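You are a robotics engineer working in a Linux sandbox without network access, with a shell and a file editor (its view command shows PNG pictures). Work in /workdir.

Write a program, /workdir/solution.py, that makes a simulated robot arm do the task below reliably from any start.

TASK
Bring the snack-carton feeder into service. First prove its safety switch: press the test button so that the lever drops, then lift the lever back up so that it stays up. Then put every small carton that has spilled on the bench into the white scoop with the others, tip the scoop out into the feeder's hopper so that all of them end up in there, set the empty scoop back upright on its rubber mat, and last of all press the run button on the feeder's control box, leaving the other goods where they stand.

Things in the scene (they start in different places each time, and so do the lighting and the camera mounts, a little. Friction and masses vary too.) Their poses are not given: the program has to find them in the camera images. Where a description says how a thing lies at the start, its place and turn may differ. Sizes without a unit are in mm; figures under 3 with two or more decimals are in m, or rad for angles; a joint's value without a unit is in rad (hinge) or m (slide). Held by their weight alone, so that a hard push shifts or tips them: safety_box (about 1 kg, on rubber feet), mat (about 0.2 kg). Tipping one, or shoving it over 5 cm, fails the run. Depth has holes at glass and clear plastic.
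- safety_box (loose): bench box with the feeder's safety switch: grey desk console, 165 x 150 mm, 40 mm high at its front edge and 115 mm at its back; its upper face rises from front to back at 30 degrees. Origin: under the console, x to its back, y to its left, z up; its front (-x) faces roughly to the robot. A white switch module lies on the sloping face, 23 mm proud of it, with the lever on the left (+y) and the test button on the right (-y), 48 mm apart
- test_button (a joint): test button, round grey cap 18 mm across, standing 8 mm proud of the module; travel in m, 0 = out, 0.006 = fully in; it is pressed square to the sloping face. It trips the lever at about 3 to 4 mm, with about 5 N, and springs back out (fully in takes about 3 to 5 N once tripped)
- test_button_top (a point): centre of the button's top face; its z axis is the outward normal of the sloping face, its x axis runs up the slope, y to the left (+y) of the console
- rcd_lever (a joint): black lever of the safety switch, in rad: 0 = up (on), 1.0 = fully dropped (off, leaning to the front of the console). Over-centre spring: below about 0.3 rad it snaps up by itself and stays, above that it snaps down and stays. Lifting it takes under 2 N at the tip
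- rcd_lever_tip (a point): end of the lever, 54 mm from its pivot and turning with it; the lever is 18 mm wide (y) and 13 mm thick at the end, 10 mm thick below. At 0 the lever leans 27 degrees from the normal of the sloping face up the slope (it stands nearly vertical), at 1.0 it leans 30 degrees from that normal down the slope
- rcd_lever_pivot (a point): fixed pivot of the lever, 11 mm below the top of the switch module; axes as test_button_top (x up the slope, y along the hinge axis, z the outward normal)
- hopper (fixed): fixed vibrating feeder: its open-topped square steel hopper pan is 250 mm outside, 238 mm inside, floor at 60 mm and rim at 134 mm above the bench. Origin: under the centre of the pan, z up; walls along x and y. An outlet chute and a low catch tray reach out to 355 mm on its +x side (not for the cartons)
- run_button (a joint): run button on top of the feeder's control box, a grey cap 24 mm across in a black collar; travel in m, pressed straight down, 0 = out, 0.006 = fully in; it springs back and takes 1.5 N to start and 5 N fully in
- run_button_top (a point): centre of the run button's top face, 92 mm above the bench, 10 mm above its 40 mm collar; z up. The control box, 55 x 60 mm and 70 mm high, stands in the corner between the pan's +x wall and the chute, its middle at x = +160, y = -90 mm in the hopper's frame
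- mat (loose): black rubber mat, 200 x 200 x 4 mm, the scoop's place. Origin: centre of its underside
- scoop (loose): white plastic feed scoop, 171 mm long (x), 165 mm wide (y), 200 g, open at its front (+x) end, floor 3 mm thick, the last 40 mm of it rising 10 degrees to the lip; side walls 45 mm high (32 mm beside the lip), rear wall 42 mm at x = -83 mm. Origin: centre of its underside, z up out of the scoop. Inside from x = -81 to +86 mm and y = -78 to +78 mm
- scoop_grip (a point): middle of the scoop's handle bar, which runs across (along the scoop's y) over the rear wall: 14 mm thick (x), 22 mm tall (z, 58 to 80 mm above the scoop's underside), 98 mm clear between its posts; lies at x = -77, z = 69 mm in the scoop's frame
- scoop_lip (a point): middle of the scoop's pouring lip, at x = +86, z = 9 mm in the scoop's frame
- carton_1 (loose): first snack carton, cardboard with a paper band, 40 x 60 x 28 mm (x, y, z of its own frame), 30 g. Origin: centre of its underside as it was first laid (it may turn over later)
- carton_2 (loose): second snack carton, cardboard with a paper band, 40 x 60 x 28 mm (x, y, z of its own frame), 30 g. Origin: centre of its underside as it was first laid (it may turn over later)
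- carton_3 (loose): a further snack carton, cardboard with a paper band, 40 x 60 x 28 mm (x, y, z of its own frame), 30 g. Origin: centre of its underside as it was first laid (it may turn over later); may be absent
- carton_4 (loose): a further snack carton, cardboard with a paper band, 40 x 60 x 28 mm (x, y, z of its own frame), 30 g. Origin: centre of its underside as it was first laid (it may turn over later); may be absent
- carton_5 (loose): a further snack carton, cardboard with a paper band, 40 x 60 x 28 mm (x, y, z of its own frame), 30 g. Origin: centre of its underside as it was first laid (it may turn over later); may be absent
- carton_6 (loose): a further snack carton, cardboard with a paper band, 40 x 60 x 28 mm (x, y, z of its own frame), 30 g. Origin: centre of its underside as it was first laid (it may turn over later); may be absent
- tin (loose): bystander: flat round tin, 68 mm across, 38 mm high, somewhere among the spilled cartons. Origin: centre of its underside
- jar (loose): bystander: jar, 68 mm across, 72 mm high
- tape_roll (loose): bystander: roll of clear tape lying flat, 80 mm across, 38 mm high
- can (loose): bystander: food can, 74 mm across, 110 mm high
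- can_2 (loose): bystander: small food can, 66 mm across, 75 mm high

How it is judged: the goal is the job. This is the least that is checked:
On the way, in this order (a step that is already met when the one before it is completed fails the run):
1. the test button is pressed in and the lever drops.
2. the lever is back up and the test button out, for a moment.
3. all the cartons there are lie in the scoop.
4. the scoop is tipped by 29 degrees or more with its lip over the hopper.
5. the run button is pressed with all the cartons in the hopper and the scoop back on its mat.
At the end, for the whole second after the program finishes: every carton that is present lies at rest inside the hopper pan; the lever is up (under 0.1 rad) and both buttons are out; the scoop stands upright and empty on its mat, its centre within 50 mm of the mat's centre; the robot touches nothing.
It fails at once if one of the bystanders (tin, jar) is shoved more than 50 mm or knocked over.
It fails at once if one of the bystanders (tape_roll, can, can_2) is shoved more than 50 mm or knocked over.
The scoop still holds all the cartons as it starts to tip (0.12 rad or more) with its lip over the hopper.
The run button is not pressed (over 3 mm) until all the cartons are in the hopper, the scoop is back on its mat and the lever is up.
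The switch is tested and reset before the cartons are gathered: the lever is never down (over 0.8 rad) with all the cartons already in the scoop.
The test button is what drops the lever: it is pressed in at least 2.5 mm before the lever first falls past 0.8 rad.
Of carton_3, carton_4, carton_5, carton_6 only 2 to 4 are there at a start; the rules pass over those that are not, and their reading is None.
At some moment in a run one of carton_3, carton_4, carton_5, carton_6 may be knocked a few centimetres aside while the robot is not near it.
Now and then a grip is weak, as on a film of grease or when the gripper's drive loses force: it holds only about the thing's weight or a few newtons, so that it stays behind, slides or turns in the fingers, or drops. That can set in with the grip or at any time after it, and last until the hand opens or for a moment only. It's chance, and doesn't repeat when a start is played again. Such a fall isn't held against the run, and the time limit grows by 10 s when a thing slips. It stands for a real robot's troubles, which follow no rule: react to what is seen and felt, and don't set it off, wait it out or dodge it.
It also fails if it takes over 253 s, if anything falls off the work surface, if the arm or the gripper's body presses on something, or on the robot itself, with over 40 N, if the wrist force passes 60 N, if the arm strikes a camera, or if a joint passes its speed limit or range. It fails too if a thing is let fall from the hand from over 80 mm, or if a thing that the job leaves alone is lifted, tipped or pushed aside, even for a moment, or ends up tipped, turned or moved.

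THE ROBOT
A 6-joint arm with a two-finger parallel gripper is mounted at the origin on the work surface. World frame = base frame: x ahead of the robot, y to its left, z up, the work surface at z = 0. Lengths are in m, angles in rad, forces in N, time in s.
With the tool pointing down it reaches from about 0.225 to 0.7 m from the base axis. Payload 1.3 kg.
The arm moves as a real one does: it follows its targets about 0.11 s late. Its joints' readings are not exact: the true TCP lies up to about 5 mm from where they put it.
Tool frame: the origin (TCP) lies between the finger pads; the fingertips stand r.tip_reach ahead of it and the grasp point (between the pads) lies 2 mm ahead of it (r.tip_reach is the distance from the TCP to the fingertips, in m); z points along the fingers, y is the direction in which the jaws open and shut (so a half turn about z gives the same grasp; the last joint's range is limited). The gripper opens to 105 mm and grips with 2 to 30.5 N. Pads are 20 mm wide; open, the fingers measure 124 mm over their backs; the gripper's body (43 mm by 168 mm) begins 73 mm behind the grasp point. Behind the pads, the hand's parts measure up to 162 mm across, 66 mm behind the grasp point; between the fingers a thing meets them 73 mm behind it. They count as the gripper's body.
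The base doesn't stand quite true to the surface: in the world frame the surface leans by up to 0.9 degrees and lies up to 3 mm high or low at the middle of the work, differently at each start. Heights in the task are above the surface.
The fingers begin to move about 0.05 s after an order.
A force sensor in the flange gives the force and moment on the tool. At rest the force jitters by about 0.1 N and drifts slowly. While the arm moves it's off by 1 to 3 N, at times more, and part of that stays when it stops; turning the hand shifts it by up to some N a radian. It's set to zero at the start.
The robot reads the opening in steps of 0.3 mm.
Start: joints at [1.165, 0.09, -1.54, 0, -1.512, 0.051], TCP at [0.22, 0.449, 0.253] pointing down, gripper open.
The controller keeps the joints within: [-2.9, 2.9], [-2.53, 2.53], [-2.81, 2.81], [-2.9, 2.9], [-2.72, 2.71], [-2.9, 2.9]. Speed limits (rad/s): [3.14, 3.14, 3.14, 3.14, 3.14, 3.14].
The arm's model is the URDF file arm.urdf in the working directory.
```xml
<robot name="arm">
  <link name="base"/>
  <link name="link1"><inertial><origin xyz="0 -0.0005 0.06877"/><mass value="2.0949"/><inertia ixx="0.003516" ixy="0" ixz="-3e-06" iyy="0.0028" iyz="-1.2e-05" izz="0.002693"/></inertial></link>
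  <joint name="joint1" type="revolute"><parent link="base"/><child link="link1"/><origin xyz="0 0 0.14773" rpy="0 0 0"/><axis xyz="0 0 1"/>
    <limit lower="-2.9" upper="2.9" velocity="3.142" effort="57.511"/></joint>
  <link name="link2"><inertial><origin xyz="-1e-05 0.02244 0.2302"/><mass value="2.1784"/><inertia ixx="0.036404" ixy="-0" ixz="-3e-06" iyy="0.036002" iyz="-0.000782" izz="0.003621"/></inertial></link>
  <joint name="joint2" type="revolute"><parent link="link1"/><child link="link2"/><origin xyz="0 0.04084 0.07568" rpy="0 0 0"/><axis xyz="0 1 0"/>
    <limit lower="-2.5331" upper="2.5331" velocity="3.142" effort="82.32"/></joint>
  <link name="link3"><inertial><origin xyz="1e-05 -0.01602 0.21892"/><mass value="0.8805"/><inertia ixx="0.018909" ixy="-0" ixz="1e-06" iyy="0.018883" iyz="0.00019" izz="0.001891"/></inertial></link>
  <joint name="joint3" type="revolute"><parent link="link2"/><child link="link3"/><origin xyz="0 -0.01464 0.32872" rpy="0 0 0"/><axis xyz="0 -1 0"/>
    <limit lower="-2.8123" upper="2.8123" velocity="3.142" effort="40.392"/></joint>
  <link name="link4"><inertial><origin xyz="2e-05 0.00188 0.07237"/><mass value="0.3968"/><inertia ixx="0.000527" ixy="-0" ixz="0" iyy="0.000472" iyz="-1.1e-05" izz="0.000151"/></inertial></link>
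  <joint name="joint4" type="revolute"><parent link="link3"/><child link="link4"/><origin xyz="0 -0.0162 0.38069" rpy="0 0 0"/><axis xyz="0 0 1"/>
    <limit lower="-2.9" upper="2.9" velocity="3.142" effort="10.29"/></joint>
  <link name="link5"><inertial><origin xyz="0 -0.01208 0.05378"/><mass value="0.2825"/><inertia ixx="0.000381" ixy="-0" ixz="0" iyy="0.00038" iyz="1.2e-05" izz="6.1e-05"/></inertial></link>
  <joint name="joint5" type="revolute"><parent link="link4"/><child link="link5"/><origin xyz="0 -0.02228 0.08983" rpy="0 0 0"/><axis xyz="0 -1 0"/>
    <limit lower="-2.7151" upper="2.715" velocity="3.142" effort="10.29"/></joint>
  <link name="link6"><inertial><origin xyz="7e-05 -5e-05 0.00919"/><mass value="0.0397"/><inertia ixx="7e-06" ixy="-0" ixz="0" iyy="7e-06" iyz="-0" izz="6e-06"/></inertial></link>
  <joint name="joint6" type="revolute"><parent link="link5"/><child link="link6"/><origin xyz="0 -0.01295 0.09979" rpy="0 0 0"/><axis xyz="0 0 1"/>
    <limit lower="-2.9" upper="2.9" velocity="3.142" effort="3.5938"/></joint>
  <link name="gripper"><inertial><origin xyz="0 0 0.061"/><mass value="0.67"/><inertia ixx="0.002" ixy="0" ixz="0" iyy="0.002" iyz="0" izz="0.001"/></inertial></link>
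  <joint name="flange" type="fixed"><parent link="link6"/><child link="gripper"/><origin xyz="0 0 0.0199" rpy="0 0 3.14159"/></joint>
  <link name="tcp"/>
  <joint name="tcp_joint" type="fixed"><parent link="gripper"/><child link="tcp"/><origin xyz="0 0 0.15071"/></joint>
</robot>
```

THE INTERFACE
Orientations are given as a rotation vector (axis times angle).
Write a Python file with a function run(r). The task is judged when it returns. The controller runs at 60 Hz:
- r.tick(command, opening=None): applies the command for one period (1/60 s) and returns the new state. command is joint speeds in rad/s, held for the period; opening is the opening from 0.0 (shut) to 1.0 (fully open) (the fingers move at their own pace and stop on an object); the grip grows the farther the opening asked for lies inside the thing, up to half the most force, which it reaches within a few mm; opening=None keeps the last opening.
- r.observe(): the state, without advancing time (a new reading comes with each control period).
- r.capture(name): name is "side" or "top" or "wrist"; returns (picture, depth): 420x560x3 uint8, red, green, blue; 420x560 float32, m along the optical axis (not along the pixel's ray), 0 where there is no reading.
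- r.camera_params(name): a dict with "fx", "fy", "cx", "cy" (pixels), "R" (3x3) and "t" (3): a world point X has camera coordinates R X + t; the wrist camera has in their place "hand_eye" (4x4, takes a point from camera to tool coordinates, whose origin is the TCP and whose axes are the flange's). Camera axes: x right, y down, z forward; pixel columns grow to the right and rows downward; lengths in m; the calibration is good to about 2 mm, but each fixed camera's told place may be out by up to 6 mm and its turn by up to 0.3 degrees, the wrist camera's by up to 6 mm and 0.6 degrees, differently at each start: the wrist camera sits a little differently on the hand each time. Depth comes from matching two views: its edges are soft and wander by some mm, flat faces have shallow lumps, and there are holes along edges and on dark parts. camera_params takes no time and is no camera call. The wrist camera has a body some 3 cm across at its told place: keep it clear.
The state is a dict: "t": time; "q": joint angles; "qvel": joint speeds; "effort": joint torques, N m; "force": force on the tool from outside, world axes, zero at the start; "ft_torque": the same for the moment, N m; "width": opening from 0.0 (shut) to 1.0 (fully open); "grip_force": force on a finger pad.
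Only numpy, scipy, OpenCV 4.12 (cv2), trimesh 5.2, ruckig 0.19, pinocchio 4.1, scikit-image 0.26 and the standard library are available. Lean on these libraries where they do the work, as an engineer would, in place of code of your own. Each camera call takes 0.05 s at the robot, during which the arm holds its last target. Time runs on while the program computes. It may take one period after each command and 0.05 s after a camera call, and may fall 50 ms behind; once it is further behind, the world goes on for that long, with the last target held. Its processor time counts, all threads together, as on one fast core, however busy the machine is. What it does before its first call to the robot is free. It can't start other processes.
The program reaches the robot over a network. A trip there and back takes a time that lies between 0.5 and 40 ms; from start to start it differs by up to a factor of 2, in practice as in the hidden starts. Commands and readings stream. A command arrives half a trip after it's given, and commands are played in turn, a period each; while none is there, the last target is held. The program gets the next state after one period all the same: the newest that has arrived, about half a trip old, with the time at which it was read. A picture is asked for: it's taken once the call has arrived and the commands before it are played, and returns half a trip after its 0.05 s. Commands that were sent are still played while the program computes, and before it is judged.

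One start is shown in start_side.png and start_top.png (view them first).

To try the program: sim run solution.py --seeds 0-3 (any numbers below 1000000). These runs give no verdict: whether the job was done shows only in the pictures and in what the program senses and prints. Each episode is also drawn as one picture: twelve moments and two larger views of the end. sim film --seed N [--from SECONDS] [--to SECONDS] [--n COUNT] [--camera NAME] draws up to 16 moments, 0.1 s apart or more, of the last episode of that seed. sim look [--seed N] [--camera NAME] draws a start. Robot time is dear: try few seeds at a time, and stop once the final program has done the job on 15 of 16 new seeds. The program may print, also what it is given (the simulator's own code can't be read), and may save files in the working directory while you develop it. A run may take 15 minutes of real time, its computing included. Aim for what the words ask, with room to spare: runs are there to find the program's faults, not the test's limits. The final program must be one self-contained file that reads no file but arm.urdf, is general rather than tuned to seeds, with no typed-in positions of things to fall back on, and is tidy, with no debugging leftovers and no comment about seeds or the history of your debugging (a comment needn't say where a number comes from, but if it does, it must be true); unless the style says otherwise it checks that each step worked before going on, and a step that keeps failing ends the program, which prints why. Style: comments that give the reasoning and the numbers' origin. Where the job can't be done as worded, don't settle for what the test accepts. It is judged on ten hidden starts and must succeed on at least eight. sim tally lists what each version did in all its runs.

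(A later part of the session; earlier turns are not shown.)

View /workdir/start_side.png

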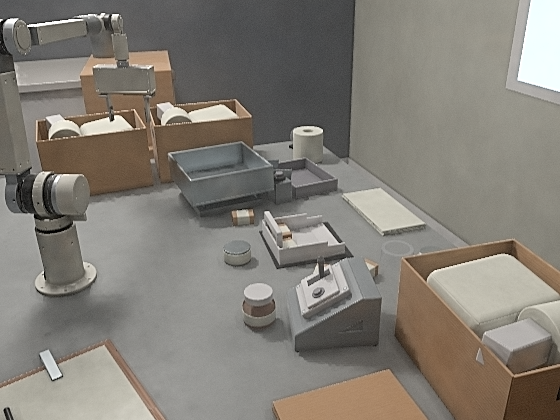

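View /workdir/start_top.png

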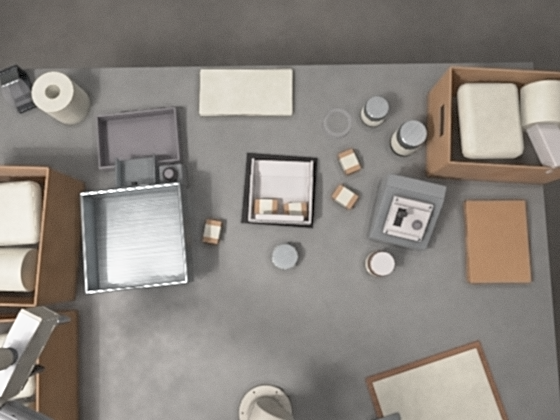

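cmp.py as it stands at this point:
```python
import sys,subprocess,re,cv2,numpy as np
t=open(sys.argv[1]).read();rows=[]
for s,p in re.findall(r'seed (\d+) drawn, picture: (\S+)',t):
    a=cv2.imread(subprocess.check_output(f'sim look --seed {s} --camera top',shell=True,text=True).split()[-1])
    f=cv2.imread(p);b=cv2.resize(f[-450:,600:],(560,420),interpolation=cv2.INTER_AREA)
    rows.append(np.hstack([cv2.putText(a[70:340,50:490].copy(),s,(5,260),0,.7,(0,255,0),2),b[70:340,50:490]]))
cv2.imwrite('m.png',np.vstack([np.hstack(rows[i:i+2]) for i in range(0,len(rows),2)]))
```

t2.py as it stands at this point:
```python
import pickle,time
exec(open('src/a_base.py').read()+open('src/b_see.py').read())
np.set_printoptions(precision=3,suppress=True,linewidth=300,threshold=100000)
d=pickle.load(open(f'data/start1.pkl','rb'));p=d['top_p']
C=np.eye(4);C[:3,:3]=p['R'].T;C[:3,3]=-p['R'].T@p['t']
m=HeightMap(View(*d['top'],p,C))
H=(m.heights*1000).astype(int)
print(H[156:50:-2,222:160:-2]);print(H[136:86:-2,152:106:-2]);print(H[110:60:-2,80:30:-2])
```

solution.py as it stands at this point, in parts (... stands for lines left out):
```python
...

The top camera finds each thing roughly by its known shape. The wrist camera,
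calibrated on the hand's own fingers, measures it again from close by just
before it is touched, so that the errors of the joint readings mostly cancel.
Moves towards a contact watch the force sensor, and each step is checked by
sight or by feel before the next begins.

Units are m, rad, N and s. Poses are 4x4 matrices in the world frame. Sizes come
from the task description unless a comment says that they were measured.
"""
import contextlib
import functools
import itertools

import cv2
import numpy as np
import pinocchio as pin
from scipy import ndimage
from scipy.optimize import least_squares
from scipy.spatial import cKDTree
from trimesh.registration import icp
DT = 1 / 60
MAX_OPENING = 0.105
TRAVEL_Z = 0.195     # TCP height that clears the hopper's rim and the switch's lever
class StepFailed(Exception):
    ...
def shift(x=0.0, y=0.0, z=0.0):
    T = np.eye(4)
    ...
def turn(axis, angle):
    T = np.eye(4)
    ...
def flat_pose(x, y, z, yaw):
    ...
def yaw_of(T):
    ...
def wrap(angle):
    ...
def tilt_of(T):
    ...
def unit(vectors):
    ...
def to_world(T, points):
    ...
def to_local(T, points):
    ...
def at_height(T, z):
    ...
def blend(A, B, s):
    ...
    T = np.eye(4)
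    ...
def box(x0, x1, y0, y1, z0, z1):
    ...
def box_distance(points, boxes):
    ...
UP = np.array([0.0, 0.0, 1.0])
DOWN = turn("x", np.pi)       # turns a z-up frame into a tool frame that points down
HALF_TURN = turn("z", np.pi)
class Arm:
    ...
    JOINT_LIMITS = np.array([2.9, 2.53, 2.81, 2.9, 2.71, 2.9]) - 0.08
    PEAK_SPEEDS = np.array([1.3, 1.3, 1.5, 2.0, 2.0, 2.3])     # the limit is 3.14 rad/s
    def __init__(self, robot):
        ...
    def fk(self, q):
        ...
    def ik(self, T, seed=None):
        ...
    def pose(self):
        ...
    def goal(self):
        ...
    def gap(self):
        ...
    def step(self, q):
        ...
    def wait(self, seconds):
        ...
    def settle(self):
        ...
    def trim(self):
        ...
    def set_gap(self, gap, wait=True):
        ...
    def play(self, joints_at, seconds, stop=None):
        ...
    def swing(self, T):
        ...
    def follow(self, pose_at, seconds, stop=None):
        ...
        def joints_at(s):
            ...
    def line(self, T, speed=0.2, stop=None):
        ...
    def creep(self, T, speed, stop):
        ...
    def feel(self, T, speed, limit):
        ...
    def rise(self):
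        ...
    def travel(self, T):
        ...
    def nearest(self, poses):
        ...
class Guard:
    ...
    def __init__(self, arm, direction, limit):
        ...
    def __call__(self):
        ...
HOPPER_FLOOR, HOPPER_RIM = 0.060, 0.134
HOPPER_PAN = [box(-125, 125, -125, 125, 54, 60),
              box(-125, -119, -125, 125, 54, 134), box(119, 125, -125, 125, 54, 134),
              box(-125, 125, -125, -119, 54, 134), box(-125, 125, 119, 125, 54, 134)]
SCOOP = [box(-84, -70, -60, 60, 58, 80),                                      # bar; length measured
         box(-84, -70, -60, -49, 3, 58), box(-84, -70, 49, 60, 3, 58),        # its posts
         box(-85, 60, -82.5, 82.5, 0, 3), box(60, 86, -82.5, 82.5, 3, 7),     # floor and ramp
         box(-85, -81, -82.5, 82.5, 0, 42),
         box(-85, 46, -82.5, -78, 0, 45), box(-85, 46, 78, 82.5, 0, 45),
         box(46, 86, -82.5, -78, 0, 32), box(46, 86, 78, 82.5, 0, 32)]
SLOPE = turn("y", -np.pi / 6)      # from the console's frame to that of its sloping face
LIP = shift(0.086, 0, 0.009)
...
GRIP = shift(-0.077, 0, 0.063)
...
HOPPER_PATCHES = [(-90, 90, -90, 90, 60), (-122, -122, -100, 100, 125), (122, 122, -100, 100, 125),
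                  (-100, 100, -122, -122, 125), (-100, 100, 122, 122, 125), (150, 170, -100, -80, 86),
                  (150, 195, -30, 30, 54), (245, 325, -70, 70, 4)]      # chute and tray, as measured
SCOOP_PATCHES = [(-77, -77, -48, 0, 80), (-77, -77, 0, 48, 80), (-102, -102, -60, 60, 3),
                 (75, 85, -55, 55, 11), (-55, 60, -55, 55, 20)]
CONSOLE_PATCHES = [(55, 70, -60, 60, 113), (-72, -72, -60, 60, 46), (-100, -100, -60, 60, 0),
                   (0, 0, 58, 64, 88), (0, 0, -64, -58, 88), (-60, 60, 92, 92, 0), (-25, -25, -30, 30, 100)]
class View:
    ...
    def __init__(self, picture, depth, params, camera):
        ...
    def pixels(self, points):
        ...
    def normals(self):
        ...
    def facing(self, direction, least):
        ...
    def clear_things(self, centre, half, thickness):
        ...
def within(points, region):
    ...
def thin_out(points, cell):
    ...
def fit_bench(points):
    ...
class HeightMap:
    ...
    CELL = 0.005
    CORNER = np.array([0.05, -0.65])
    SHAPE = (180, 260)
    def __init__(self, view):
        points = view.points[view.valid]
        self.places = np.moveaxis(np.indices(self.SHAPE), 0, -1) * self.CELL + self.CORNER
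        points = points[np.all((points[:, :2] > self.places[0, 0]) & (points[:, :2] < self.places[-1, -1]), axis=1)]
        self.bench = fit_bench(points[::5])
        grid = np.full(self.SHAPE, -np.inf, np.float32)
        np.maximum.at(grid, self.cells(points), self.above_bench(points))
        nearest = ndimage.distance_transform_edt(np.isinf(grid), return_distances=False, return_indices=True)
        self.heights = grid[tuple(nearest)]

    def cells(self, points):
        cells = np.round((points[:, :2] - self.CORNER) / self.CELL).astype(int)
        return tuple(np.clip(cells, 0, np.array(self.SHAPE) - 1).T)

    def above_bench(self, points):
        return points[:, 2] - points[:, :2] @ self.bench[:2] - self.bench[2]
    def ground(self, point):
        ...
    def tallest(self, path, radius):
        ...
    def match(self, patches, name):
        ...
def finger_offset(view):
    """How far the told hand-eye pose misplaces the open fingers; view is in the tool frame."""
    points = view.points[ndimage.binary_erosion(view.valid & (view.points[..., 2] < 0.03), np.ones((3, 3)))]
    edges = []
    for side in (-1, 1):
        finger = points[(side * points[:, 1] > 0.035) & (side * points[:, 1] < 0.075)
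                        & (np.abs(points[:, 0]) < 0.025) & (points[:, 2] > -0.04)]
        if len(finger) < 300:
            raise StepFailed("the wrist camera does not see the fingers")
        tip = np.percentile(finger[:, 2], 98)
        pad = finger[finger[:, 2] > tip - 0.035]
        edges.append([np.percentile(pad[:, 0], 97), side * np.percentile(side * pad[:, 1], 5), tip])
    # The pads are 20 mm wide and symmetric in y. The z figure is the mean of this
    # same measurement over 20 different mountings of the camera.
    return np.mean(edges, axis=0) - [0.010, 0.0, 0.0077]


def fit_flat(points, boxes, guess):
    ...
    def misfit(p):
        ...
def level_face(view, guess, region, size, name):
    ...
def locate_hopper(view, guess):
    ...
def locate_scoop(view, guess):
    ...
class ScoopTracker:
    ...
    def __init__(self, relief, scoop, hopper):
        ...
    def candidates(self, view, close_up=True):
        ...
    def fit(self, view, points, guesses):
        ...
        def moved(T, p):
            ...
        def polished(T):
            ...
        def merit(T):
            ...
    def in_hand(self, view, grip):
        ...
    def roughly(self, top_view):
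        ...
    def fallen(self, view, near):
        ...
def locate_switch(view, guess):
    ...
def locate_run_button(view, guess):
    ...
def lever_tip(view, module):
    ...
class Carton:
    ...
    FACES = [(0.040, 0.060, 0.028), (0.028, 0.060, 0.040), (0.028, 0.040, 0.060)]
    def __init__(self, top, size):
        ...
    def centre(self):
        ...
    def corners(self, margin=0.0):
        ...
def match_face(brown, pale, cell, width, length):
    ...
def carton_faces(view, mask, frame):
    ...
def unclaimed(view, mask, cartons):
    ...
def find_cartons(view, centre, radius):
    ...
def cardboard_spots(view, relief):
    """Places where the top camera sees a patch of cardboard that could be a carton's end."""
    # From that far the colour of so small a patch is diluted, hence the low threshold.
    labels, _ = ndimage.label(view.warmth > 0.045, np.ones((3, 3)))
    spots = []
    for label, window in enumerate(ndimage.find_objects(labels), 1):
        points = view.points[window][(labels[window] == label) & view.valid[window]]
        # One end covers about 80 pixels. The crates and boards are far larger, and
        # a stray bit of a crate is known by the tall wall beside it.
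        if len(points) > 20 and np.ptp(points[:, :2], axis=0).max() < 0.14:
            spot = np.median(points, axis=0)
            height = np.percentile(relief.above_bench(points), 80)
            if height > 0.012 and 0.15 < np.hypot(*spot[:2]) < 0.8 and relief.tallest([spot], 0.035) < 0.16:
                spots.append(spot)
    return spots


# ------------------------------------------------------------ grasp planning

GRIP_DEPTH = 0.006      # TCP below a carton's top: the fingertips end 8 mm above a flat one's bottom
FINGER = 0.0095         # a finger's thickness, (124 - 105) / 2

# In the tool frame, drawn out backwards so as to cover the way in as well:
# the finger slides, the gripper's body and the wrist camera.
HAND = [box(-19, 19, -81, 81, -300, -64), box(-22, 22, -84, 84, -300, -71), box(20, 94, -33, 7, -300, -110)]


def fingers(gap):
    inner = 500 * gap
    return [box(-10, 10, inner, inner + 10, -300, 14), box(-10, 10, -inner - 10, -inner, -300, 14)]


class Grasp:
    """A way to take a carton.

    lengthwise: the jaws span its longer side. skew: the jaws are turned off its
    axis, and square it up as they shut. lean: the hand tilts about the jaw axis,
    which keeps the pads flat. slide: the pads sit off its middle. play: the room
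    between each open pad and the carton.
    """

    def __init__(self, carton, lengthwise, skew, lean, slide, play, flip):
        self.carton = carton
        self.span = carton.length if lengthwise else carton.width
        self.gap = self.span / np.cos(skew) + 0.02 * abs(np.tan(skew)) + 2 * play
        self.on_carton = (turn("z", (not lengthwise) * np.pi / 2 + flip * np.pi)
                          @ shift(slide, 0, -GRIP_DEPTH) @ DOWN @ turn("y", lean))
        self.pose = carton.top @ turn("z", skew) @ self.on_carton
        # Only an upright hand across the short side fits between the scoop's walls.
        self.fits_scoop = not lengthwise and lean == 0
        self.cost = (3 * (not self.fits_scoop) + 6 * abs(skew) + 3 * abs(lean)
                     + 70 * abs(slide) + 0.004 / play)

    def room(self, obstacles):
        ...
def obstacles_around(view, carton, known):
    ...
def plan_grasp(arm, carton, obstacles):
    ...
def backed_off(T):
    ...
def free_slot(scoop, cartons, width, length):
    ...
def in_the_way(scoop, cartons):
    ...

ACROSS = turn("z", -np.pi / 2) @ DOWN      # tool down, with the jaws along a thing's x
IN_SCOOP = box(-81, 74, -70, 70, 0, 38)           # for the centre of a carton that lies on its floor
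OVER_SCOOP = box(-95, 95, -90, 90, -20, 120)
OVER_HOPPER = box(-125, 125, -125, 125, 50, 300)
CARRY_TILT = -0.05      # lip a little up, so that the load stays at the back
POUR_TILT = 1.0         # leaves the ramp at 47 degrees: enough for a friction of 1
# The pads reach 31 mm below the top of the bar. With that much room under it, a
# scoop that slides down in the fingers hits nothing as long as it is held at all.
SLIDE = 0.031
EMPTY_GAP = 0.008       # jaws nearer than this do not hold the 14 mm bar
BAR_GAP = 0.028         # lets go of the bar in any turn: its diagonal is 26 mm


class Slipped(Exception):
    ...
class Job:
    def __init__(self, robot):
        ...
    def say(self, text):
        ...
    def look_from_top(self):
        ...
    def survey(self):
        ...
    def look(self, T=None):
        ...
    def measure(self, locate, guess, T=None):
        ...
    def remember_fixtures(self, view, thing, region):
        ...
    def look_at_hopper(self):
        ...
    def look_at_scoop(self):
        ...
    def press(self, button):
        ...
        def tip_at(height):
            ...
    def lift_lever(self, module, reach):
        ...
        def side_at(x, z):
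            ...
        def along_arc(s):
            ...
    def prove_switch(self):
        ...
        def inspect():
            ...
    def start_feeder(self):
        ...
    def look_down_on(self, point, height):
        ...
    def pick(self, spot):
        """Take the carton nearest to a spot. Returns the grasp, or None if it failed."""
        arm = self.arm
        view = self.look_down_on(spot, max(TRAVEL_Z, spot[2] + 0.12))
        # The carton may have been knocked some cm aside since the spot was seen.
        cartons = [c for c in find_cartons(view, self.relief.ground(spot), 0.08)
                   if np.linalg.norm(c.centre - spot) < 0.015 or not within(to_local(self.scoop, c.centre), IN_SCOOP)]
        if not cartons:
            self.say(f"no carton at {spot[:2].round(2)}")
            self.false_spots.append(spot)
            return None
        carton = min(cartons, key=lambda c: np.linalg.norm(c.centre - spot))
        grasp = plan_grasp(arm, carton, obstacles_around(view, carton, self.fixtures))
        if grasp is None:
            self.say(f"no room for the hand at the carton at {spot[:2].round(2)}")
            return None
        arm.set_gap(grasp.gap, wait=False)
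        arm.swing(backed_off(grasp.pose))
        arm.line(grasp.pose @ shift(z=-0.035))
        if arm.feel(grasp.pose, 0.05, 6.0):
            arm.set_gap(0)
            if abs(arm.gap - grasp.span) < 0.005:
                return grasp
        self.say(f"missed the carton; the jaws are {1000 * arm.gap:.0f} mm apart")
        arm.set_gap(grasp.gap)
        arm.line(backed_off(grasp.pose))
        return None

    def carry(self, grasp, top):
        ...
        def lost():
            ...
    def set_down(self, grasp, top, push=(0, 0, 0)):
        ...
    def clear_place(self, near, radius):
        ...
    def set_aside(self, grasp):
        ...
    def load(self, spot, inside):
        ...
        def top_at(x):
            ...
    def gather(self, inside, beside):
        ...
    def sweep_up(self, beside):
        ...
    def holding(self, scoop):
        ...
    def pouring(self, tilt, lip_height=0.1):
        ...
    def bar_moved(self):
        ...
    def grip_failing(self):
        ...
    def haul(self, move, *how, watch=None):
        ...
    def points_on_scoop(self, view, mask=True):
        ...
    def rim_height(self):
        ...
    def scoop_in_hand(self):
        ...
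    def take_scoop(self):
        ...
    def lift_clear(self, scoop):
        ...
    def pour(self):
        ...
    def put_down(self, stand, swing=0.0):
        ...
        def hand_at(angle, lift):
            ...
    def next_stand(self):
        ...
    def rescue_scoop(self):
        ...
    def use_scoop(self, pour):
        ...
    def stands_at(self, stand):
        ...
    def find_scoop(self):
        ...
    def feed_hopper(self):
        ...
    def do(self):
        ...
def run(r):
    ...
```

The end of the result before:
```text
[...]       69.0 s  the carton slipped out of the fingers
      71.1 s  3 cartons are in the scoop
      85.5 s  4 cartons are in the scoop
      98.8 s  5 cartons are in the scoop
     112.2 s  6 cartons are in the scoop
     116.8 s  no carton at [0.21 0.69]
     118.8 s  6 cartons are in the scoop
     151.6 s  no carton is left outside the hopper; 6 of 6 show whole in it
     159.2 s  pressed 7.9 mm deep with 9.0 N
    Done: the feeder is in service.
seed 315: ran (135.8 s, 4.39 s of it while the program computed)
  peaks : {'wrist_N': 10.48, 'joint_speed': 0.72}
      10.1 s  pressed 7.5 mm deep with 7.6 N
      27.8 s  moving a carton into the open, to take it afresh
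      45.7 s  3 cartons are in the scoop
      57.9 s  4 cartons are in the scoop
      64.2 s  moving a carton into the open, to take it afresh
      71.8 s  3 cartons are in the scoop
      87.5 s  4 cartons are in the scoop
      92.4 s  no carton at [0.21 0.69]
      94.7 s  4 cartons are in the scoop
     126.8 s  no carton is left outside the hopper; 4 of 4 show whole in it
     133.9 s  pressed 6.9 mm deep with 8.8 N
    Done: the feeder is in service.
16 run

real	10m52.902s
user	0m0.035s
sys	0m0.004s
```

```bash
cd /workdir; a=$(sim film --seed 313 --from 48.2 --to 50.4 --n 8 --camera side | awk '{print $NF}'); b=$(sim film --seed 310 --from 79.0 --to 79.9 --n 4 --camera wrist | awk '{print $NF}'); python -c "
import cv2,numpy as np,sys
I=[cv2.imread(p) for p in sys.argv[1:]];cv2.imwrite('m.png',np.vstack([cv2.resize(i,None,fx=1300/i.shape[1],fy=1300/i.shape[1]) for i in I]))" $a $b
python - <<'E'
import pickle
exec(open('/workdir/solution.py').read())
for s in range(20):
    d=pickle.load(open(f'/workdir/data/start{s}.pkl','rb'));p=d['top_p']
    C=np.eye(4);C[:3,:3]=p['R'].T;C[:3,3]=-p['R'].T@p['t'];m=HeightMap(View(*d['top'],p,C))
    print([round(m.tallest([np.array(q)],r),3) for q,r in (((.47,.53),.05),((.66,-.53),.06),(m.match(CONSOLE_PATCHES,'')[:2,3],.09),(m.match(HOPPER_PATCHES,'')[:2,3]-[0,.1],.16))],end='')
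E
```

View /workdir/m.png

```text
[0.199, 0.181, 0.143, 0.134][0.195, 0.184, 0.144, 0.132][0.199, 0.184, 0.145, 0.132][0.198, 0.181, 0.143, 0.133][0.196, 0.182, 0.143, 0.132][0.197, 0.182, 0.144, 0.131][0.196, 0.182, 0.145, 0.131][0.196, 0.181, 0.142, 0.131][0.196, 0.183, 0.144, 0.133][0.204, 0.182, 0.144, 0.131][0.197, 0.184, 0.145, 0.133][0.196, 0.182, 0.145, 0.13][0.196, 0.184, 0.145, 0.132][0.197, 0.187, 0.145, 0.134][0.195, 0.182, 0.144, 0.131][0.197, 0.185, 0.148, 0.135][0.195, 0.182, 0.142, 0.132][0.194, 0.182, 0.144, 0.132][0.199, 0.182, 0.145, 0.133][0.198, 0.182, 0.143, 0.133]
```

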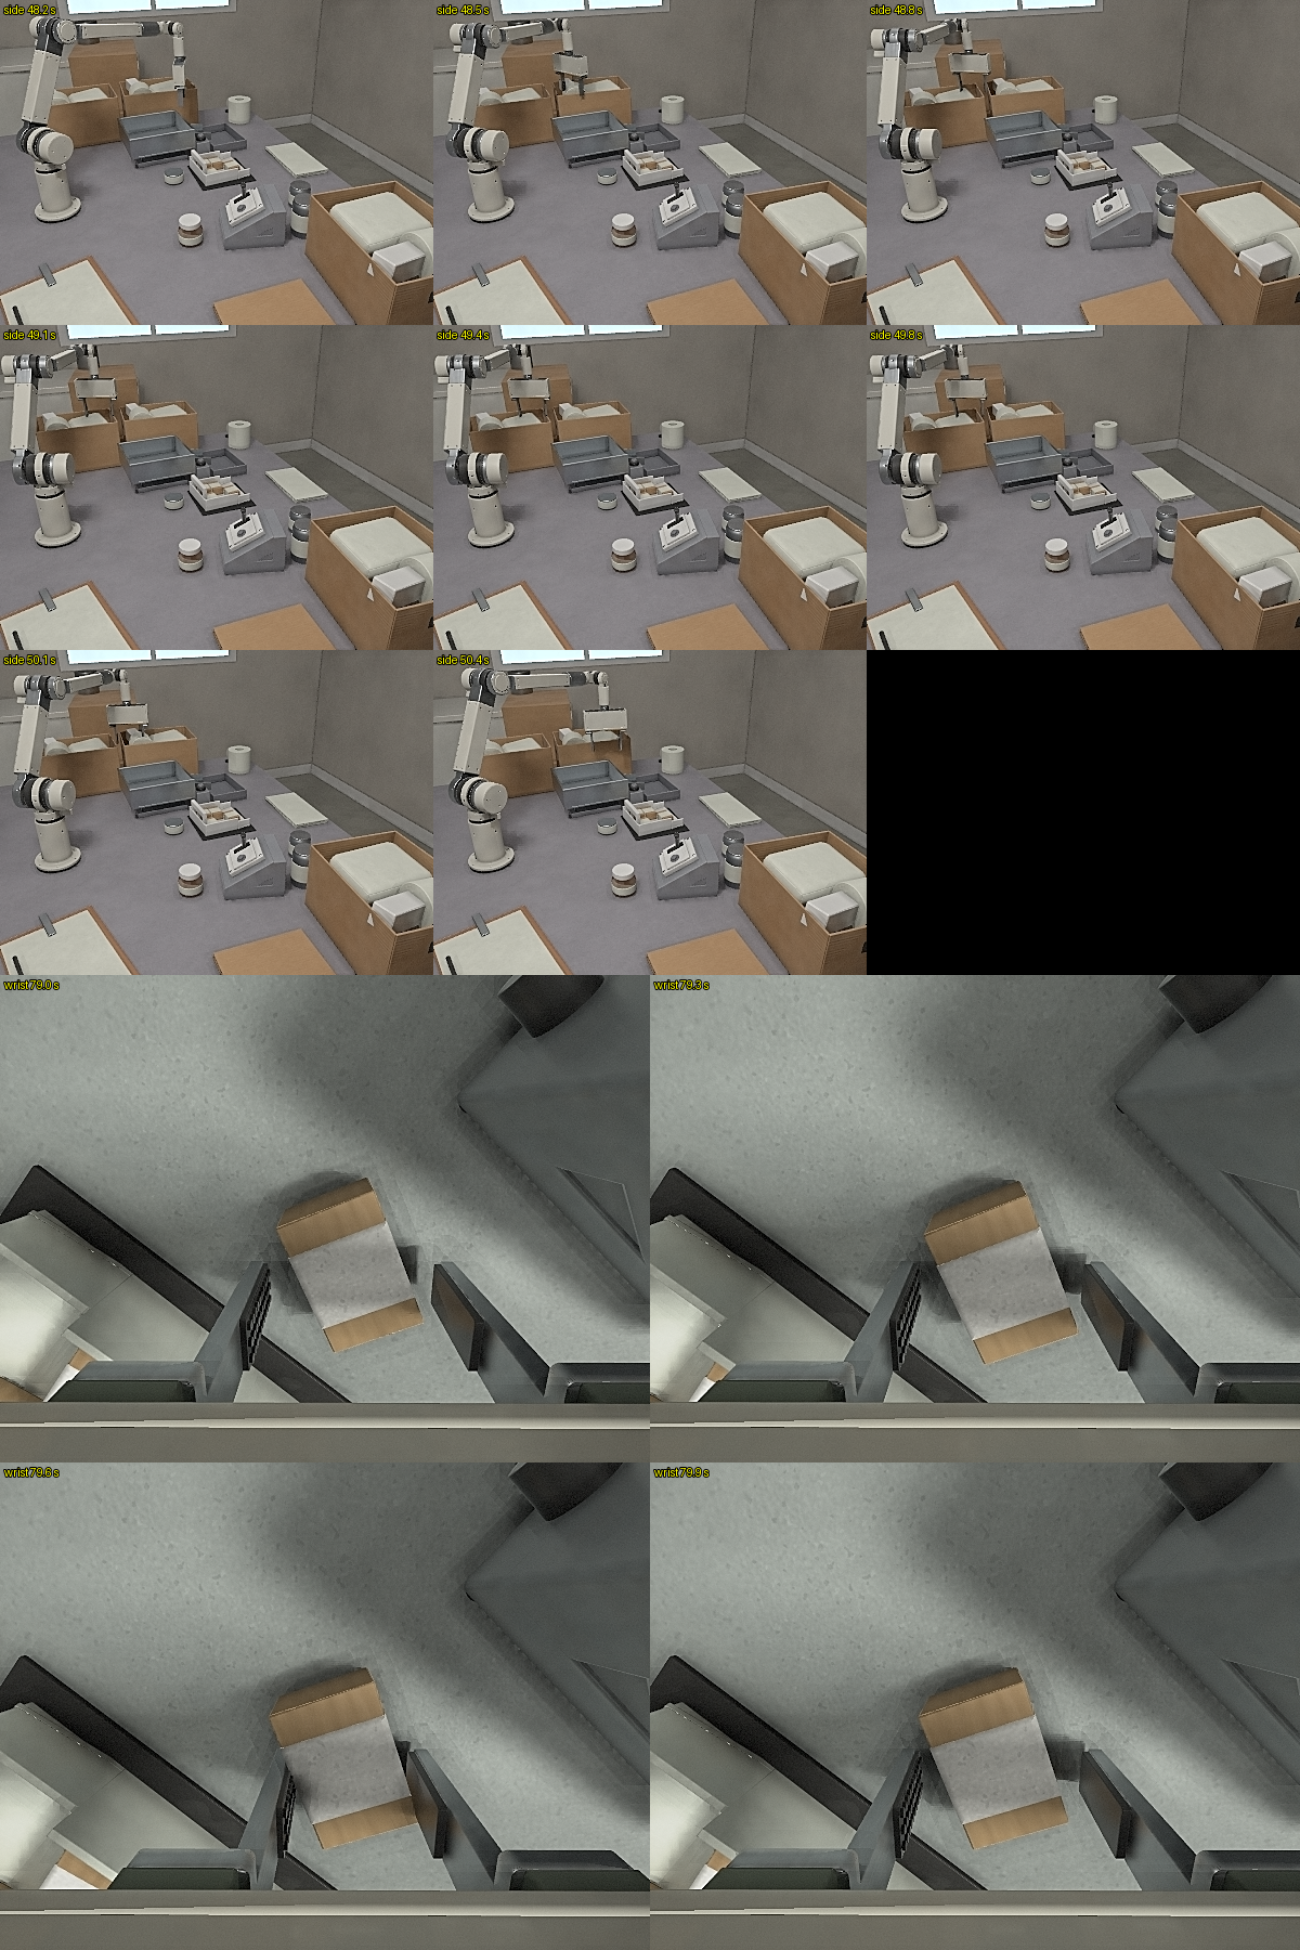

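```bash
cd /workdir; python - <<'E'
def rep(a,b):
    global s
    assert a in s,a
    s=s.replace(a,b)
s=open('src/c_plan.py').read()
rep('''skew: the jaws are turned off its
    axis, and square it up as they shut. lean: the hand tilts about the jaw axis,
    which keeps the pads flat. slide: the pads sit off its middle. play: the room
    between each open pad and the carton.''','''skew: the jaws are turned off its
    axis, and may end up holding it by their edges. lean: the hand tilts about the
    jaw axis, which keeps the pads flat. slide: the pads sit off its middle.
    play: the room between each open pad and the carton.''')
rep('''        self.gap = self.span / np.cos(skew) + 0.02 * abs(np.tan(skew)) + 2 * play
''','''        self.skewed_span = self.span / np.cos(skew) + 0.02 * abs(np.tan(skew))      # pads are 20 mm wide
        self.gap = self.skewed_span + 2 * play
''')
rep("upright hand across the short side","upright hand, square across the short side,")
rep("not lengthwise and lean == 0","not lengthwise and lean == 0 and skew == 0")
rep("6 * abs(skew)","10 * abs(skew)")
open('src/c_plan.py','w').write(s)
s=open('src/d_job.py').read()
rep("if abs(arm.gap - grasp.span) < 0.005:","if grasp.span - 0.005 < arm.gap < grasp.skewed_span + 0.005:")
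open('src/d_job.py','w').write(s)
s=open('src/b_see.py').read()
rep('''The crates and boards are far larger, and
        # a stray bit of a crate is known by the tall wall beside it.''','''The crates and boards are far larger.''')
rep('''            if height > 0.012 and 0.15 < np.hypot(*spot[:2]) < 0.8 and relief.tallest([spot], 0.035) < 0.16:
''','''            # A stray bit of a crate has a tall wall beside it or on the robot's side of
            # it. The crates measure 180 mm or more, the job's own things under 150 mm.
            if (height > 0.012 and 0.15 < np.hypot(*spot[:2]) < 0.8 and relief.covers(spot)
                    and relief.tallest(np.linspace(spot, 0.6 * spot, 8), 0.035) < 0.165):
''')
rep('''points[np.all((points[:, :2] > self.places[0, 0]) & (points[:, :2] < self.places[-1, -1]), axis=1)]''','points[self.covers(points)]')
rep('''    def cells(self''','''    def covers(self, points):
        return np.all((points[..., :2] > self.places[0, 0]) & (points[..., :2] < self.places[-1, -1]), axis=-1)

    def cells(self''')
open('src/b_see.py','w').write(s)
E
cat src/[a-d]_*.py > solution.py; sim run solution.py --seeds 307,310,313 | grep -v -e drawn -e lever -e printed -e 'back on' | sed 's/(forces.*limit)//'
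```

```text
seed 307: ran (99.6 s, 3.06 s of it while the program computed)
  peaks : {'wrist_N': 10.65, 'joint_speed': 0.72}
      10.6 s  pressed 7.0 mm deep with 8.6 N
      27.9 s  moving a carton into the open, to take it afresh
      45.7 s  3 cartons are in the scoop
      58.2 s  4 cartons are in the scoop
      90.5 s  no carton is left outside the hopper; 4 of 4 show whole in it
      97.7 s  pressed 6.3 mm deep with 8.8 N
    Done: the feeder is in service.
seed 310: ran (164.46 s, 6.26 s of it while the program computed)
  peaks : {'wrist_N': 10.03, 'joint_speed': 0.73}
      10.2 s  pressed 6.9 mm deep with 7.9 N
      34.0 s  3 cartons are in the scoop
      39.5 s  moving a carton into the open, to take it afresh
      57.4 s  4 cartons are in the scoop
      64.1 s  moving a carton into the open, to take it afresh
      84.0 s  5 cartons are in the scoop
      90.5 s  moving a carton into the open, to take it afresh
      90.9 s  the carton slipped out of the fingers
      93.1 s  5 cartons are in the scoop
     102.5 s  moving a carton into the open, to take it afresh
     120.1 s  6 cartons are in the scoop
     154.7 s  no carton is left outside the hopper; 6 of 6 show whole in it
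     162.5 s  pressed 6.6 mm deep with 8.5 N
    Done: the feeder is in service.
seed 313: ran (86.79 s, 2.45 s of it while the program computed)
  peaks : {'wrist_N': 10.22, 'joint_speed': 0.72}
      10.5 s  pressed 8.7 mm deep with 7.7 N
      34.0 s  3 cartons are in the scoop
      46.9 s  4 cartons are in the scoop
      77.3 s  no carton is left outside the hopper; 4 of 4 show whole in it
      84.9 s  pressed 6.9 mm deep with 9.1 N
    Done: the feeder is in service.
3 run
```

```bash
cd /workdir; python - <<'E'
def rep(f,a,b):
    s=open(f).read();assert a in s,a
    open(f,'w').write(s.replace(a,b))
rep('src/b_see.py','0.0, 0.0077]','0.0, 0.008]')
rep('src/d_job.py','The pads reach 31 mm','The fingers reach 31 mm')
rep('src/c_plan.py',"# the finger slides, the gripper's body and the wrist camera.","# the finger slides (thickness measured), the gripper's body, and the wrist\n# camera with the space between it and the body.")
rep('src/a_base.py','''Sizes come
from the task description unless a comment says that they were measured.''','''Things'
sizes come from the task description unless a comment says that they were
measured; speeds, margins and thresholds are design choices.''')
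E
cat src/[a-d]_*.py > solution.py; sim run solution.py --seeds 400-415 > f4.txt; grep -v -e drawn -e lever -e printed -e 'back on' f4.txt | sed 's/(forces.*limit)//'; python cmp.py f4.txt
```

View /workdir/m.png

```text
seed 400: ran (90.38 s, 3.29 s of it while the program computed)
  peaks : {'wrist_N': 11.6, 'joint_speed': 0.73}
      10.5 s  pressed 8.4 mm deep with 8.5 N
      35.3 s  3 cartons are in the scoop
      47.9 s  4 cartons are in the scoop
      81.1 s  no carton is left outside the hopper; 4 of 4 show whole in it
      88.5 s  pressed 6.9 mm deep with 9.2 N
    Done: the feeder is in service.
seed 401: ran (111.5 s, 3.5 s of it while the program computed)
  peaks : {'wrist_N': 14.41, 'joint_speed': 0.72}
      10.8 s  pressed 7.8 mm deep with 8.4 N
      29.3 s  moving a carton into the open, to take it afresh
      47.0 s  3 cartons are in the scoop
      52.7 s  moving a carton into the open, to take it afresh
      70.3 s  4 cartons are in the scoop
     102.2 s  no carton is left outside the hopper; 4 of 4 show whole in it
     109.6 s  pressed 7.0 mm deep with 9.0 N
    Done: the feeder is in service.
seed 402: ran (88.7 s, 3.38 s of it while the program computed)
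  peaks : {'wrist_N': 12.82, 'joint_speed': 0.72}
      10.0 s  pressed 5.7 mm deep with 12.4 N
      35.0 s  3 cartons are in the scoop
      47.4 s  4 cartons are in the scoop
      78.9 s  no carton is left outside the hopper; 3 of 4 show whole in it
      86.8 s  pressed 5.4 mm deep with 8.8 N
    Done: the feeder is in service.
seed 403: ran (86.29 s, 3.03 s of it while the program computed)
  peaks : {'wrist_N': 10.56, 'joint_speed': 0.71}
      10.3 s  pressed 8.3 mm deep with 7.7 N
      34.7 s  3 cartons are in the scoop
      46.9 s  4 cartons are in the scoop
      77.2 s  no carton is left outside the hopper; 4 of 4 show whole in it
      84.3 s  pressed 6.5 mm deep with 8.9 N
    Done: the feeder is in service.
seed 404: ran (88.83 s, 2.91 s of it while the program computed)
  peaks : {'wrist_N': 12.1, 'joint_speed': 0.71}
      10.9 s  pressed 7.5 mm deep with 9.0 N
      35.8 s  3 cartons are in the scoop
      48.2 s  4 cartons are in the scoop
      79.6 s  no carton is left outside the hopper; 4 of 4 show whole in it
      86.9 s  pressed 6.7 mm deep with 9.1 N
    Done: the feeder is in service.
seed 405: ran (129.87 s, 5.58 s of it while the program computed)
  peaks : {'wrist_N': 9.8, 'joint_speed': 0.73}
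      10.3 s  pressed 7.0 mm deep with 7.9 N
      35.1 s  3 cartons are in the scoop
      48.5 s  4 cartons are in the scoop
      61.3 s  5 cartons are in the scoop
      67.4 s  the carton slipped out of the fingers
      69.8 s  5 cartons are in the scoop
      86.4 s  6 cartons are in the scoop
     120.2 s  no carton is left outside the hopper; 6 of 6 show whole in it
     127.9 s  pressed 5.7 mm deep with 8.9 N
    Done: the feeder is in service.
seed 406: ran (114.96 s, 4.07 s of it while the program computed)
  peaks : {'wrist_N': 10.8, 'joint_speed': 0.73}
       9.9 s  pressed 6.5 mm deep with 7.6 N
      34.6 s  3 cartons are in the scoop
      47.4 s  4 cartons are in the scoop
      53.1 s  moving a carton into the open, to take it afresh
      71.8 s  5 cartons are in the scoop
     105.4 s  no carton is left outside the hopper; 4 of 5 show whole in it
     113.1 s  pressed 6.0 mm deep with 9.0 N
    Done: the feeder is in service.
seed 407: ran (101.4 s, 2.84 s of it while the program computed)
  peaks : {'wrist_N': 13.22, 'joint_speed': 0.73}
      10.3 s  pressed 7.0 mm deep with 12.3 N
      28.2 s  moving a carton into the open, to take it afresh
      46.7 s  3 cartons are in the scoop
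      58.4 s  4 cartons are in the scoop
      91.9 s  no carton is left outside the hopper; 4 of 4 show whole in it
      99.5 s  pressed 6.7 mm deep with 9.1 N
    Done: the feeder is in service.
seed 408: ran (103.27 s, 3.46 s of it while the program computed)
  peaks : {'wrist_N': 10.1, 'joint_speed': 0.73}
      10.2 s  pressed 8.1 mm deep with 8.3 N
      34.1 s  3 cartons are in the scoop
      47.0 s  4 cartons are in the scoop
      60.4 s  5 cartons are in the scoop
      94.1 s  no carton is left outside the hopper; 5 of 5 show whole in it
     101.3 s  pressed 6.9 mm deep with 8.7 N
    Done: the feeder is in service.
seed 409: ran (124.88 s, 4.77 s of it while the program computed)
  peaks : {'wrist_N': 13.58, 'joint_speed': 0.73}
      10.1 s  pressed 6.7 mm deep with 12.7 N
      33.9 s  3 cartons are in the scoop
      45.8 s  4 cartons are in the scoop
      51.2 s  moving a carton into the open, to take it afresh
      68.5 s  5 cartons are in the scoop
      81.4 s  6 cartons are in the scoop
     115.1 s  no carton is left outside the hopper; 6 of 6 show whole in it
     123.0 s  pressed 6.3 mm deep with 8.7 N
    Done: the feeder is in service.
seed 410: ran (135.27 s, 5.99 s of it while the program computed)
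  peaks : {'wrist_N': 10.35, 'joint_speed': 0.72}
      10.4 s  pressed 7.8 mm deep with 8.3 N
      28.5 s  the carton slipped out of the fingers
      31.0 s  2 cartons are in the scoop
      47.0 s  3 cartons are in the scoop
      52.6 s  moving a carton into the open, to take it afresh
      69.6 s  4 cartons are in the scoop
      82.5 s  5 cartons are in the scoop
      95.4 s  6 cartons are in the scoop
     126.0 s  no carton is left outside the hopper; 6 of 6 show whole in it
     133.4 s  pressed 7.0 mm deep with 8.7 N
    Done: the feeder is in service.
seed 411: ran (117.16 s, 4.88 s of it while the program computed)
  peaks : {'wrist_N': 11.17, 'joint_speed': 0.73}
      10.6 s  pressed 6.3 mm deep with 10.3 N
      34.9 s  3 cartons are in the scoop
      47.8 s  4 cartons are in the scoop
      60.6 s  5 cartons are in the scoop
      74.0 s  6 cartons are in the scoop
     107.3 s  no carton is left outside the hopper; 6 of 6 show whole in it
     115.2 s  pressed 6.2 mm deep with 8.9 N
    Done: the feeder is in service.
seed 412: ran (124.03 s, 4.88 s of it while the program computed)
  peaks : {'wrist_N': 10.81, 'joint_speed': 0.71}
      10.6 s  pressed 7.6 mm deep with 8.9 N
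      28.8 s  moving a carton into the open, to take it afresh
      46.3 s  3 cartons are in the scoop
      58.7 s  4 cartons are in the scoop
      65.2 s  the carton slipped out of the fingers
      67.3 s  4 cartons are in the scoop
      83.8 s  5 cartons are in the scoop
     114.8 s  no carton is left outside the hopper; 5 of 5 show whole in it
     122.1 s  pressed 7.3 mm deep with 8.9 N
    Done: the feeder is in service.
seed 413: ran (99.76 s, 3.05 s of it while the program computed)
  peaks : {'wrist_N': 10.65, 'joint_speed': 0.73}
      10.2 s  pressed 6.7 mm deep with 8.2 N
      34.2 s  3 cartons are in the scoop
      40.1 s  moving a carton into the open, to take it afresh
      57.7 s  4 cartons are in the scoop
      90.7 s  no carton is left outside the hopper; 3 of 4 show whole in it
      97.9 s  pressed 6.0 mm deep with 9.1 N
    Done: the feeder is in service.
seed 414: ran (205.16 s, 7.53 s of it while the program computed)
  peaks : {'wrist_N': 20.55, 'joint_speed': 0.73}
      10.2 s  pressed 6.9 mm deep with 8.4 N
      27.2 s  moving a carton into the open, to take it afresh
      43.9 s  3 cartons are in the scoop
      55.1 s  3 cartons are in the scoop
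      66.3 s  moving a carton into the open, to take it afresh
      72.6 s  3 cartons are in the scoop
      81.8 s  moving a carton into the open, to take it afresh
      88.1 s  3 cartons are in the scoop
      97.2 s  moving a carton into the open, to take it afresh
     103.6 s  3 cartons are in the scoop
     111.9 s  moving a carton into the open, to take it afresh
     118.1 s  3 cartons are in the scoop
     126.7 s  moving a carton into the open, to take it afresh
     133.8 s  2 cartons are in the scoop
     148.7 s  3 cartons are in the scoop
     161.4 s  4 cartons are in the scoop
     195.7 s  no carton is left outside the hopper; 3 of 4 show whole in it
     203.2 s  pressed 6.1 mm deep with 9.2 N
    Done: the feeder is in service.
seed 415: ran (97.72 s, 3.41 s of it while the program computed)
  peaks : {'wrist_N': 11.72, 'joint_speed': 0.72}
      10.1 s  pressed 6.9 mm deep with 8.2 N
      27.0 s  moving a carton into the open, to take it afresh
      43.5 s  3 cartons are in the scoop
      57.1 s  4 cartons are in the scoop
      88.2 s  no carton is left outside the hopper; 3 of 4 show whole in it
      95.8 s  pressed 5.8 mm deep with 8.7 N
    Done: the feeder is in service.
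16 run
```

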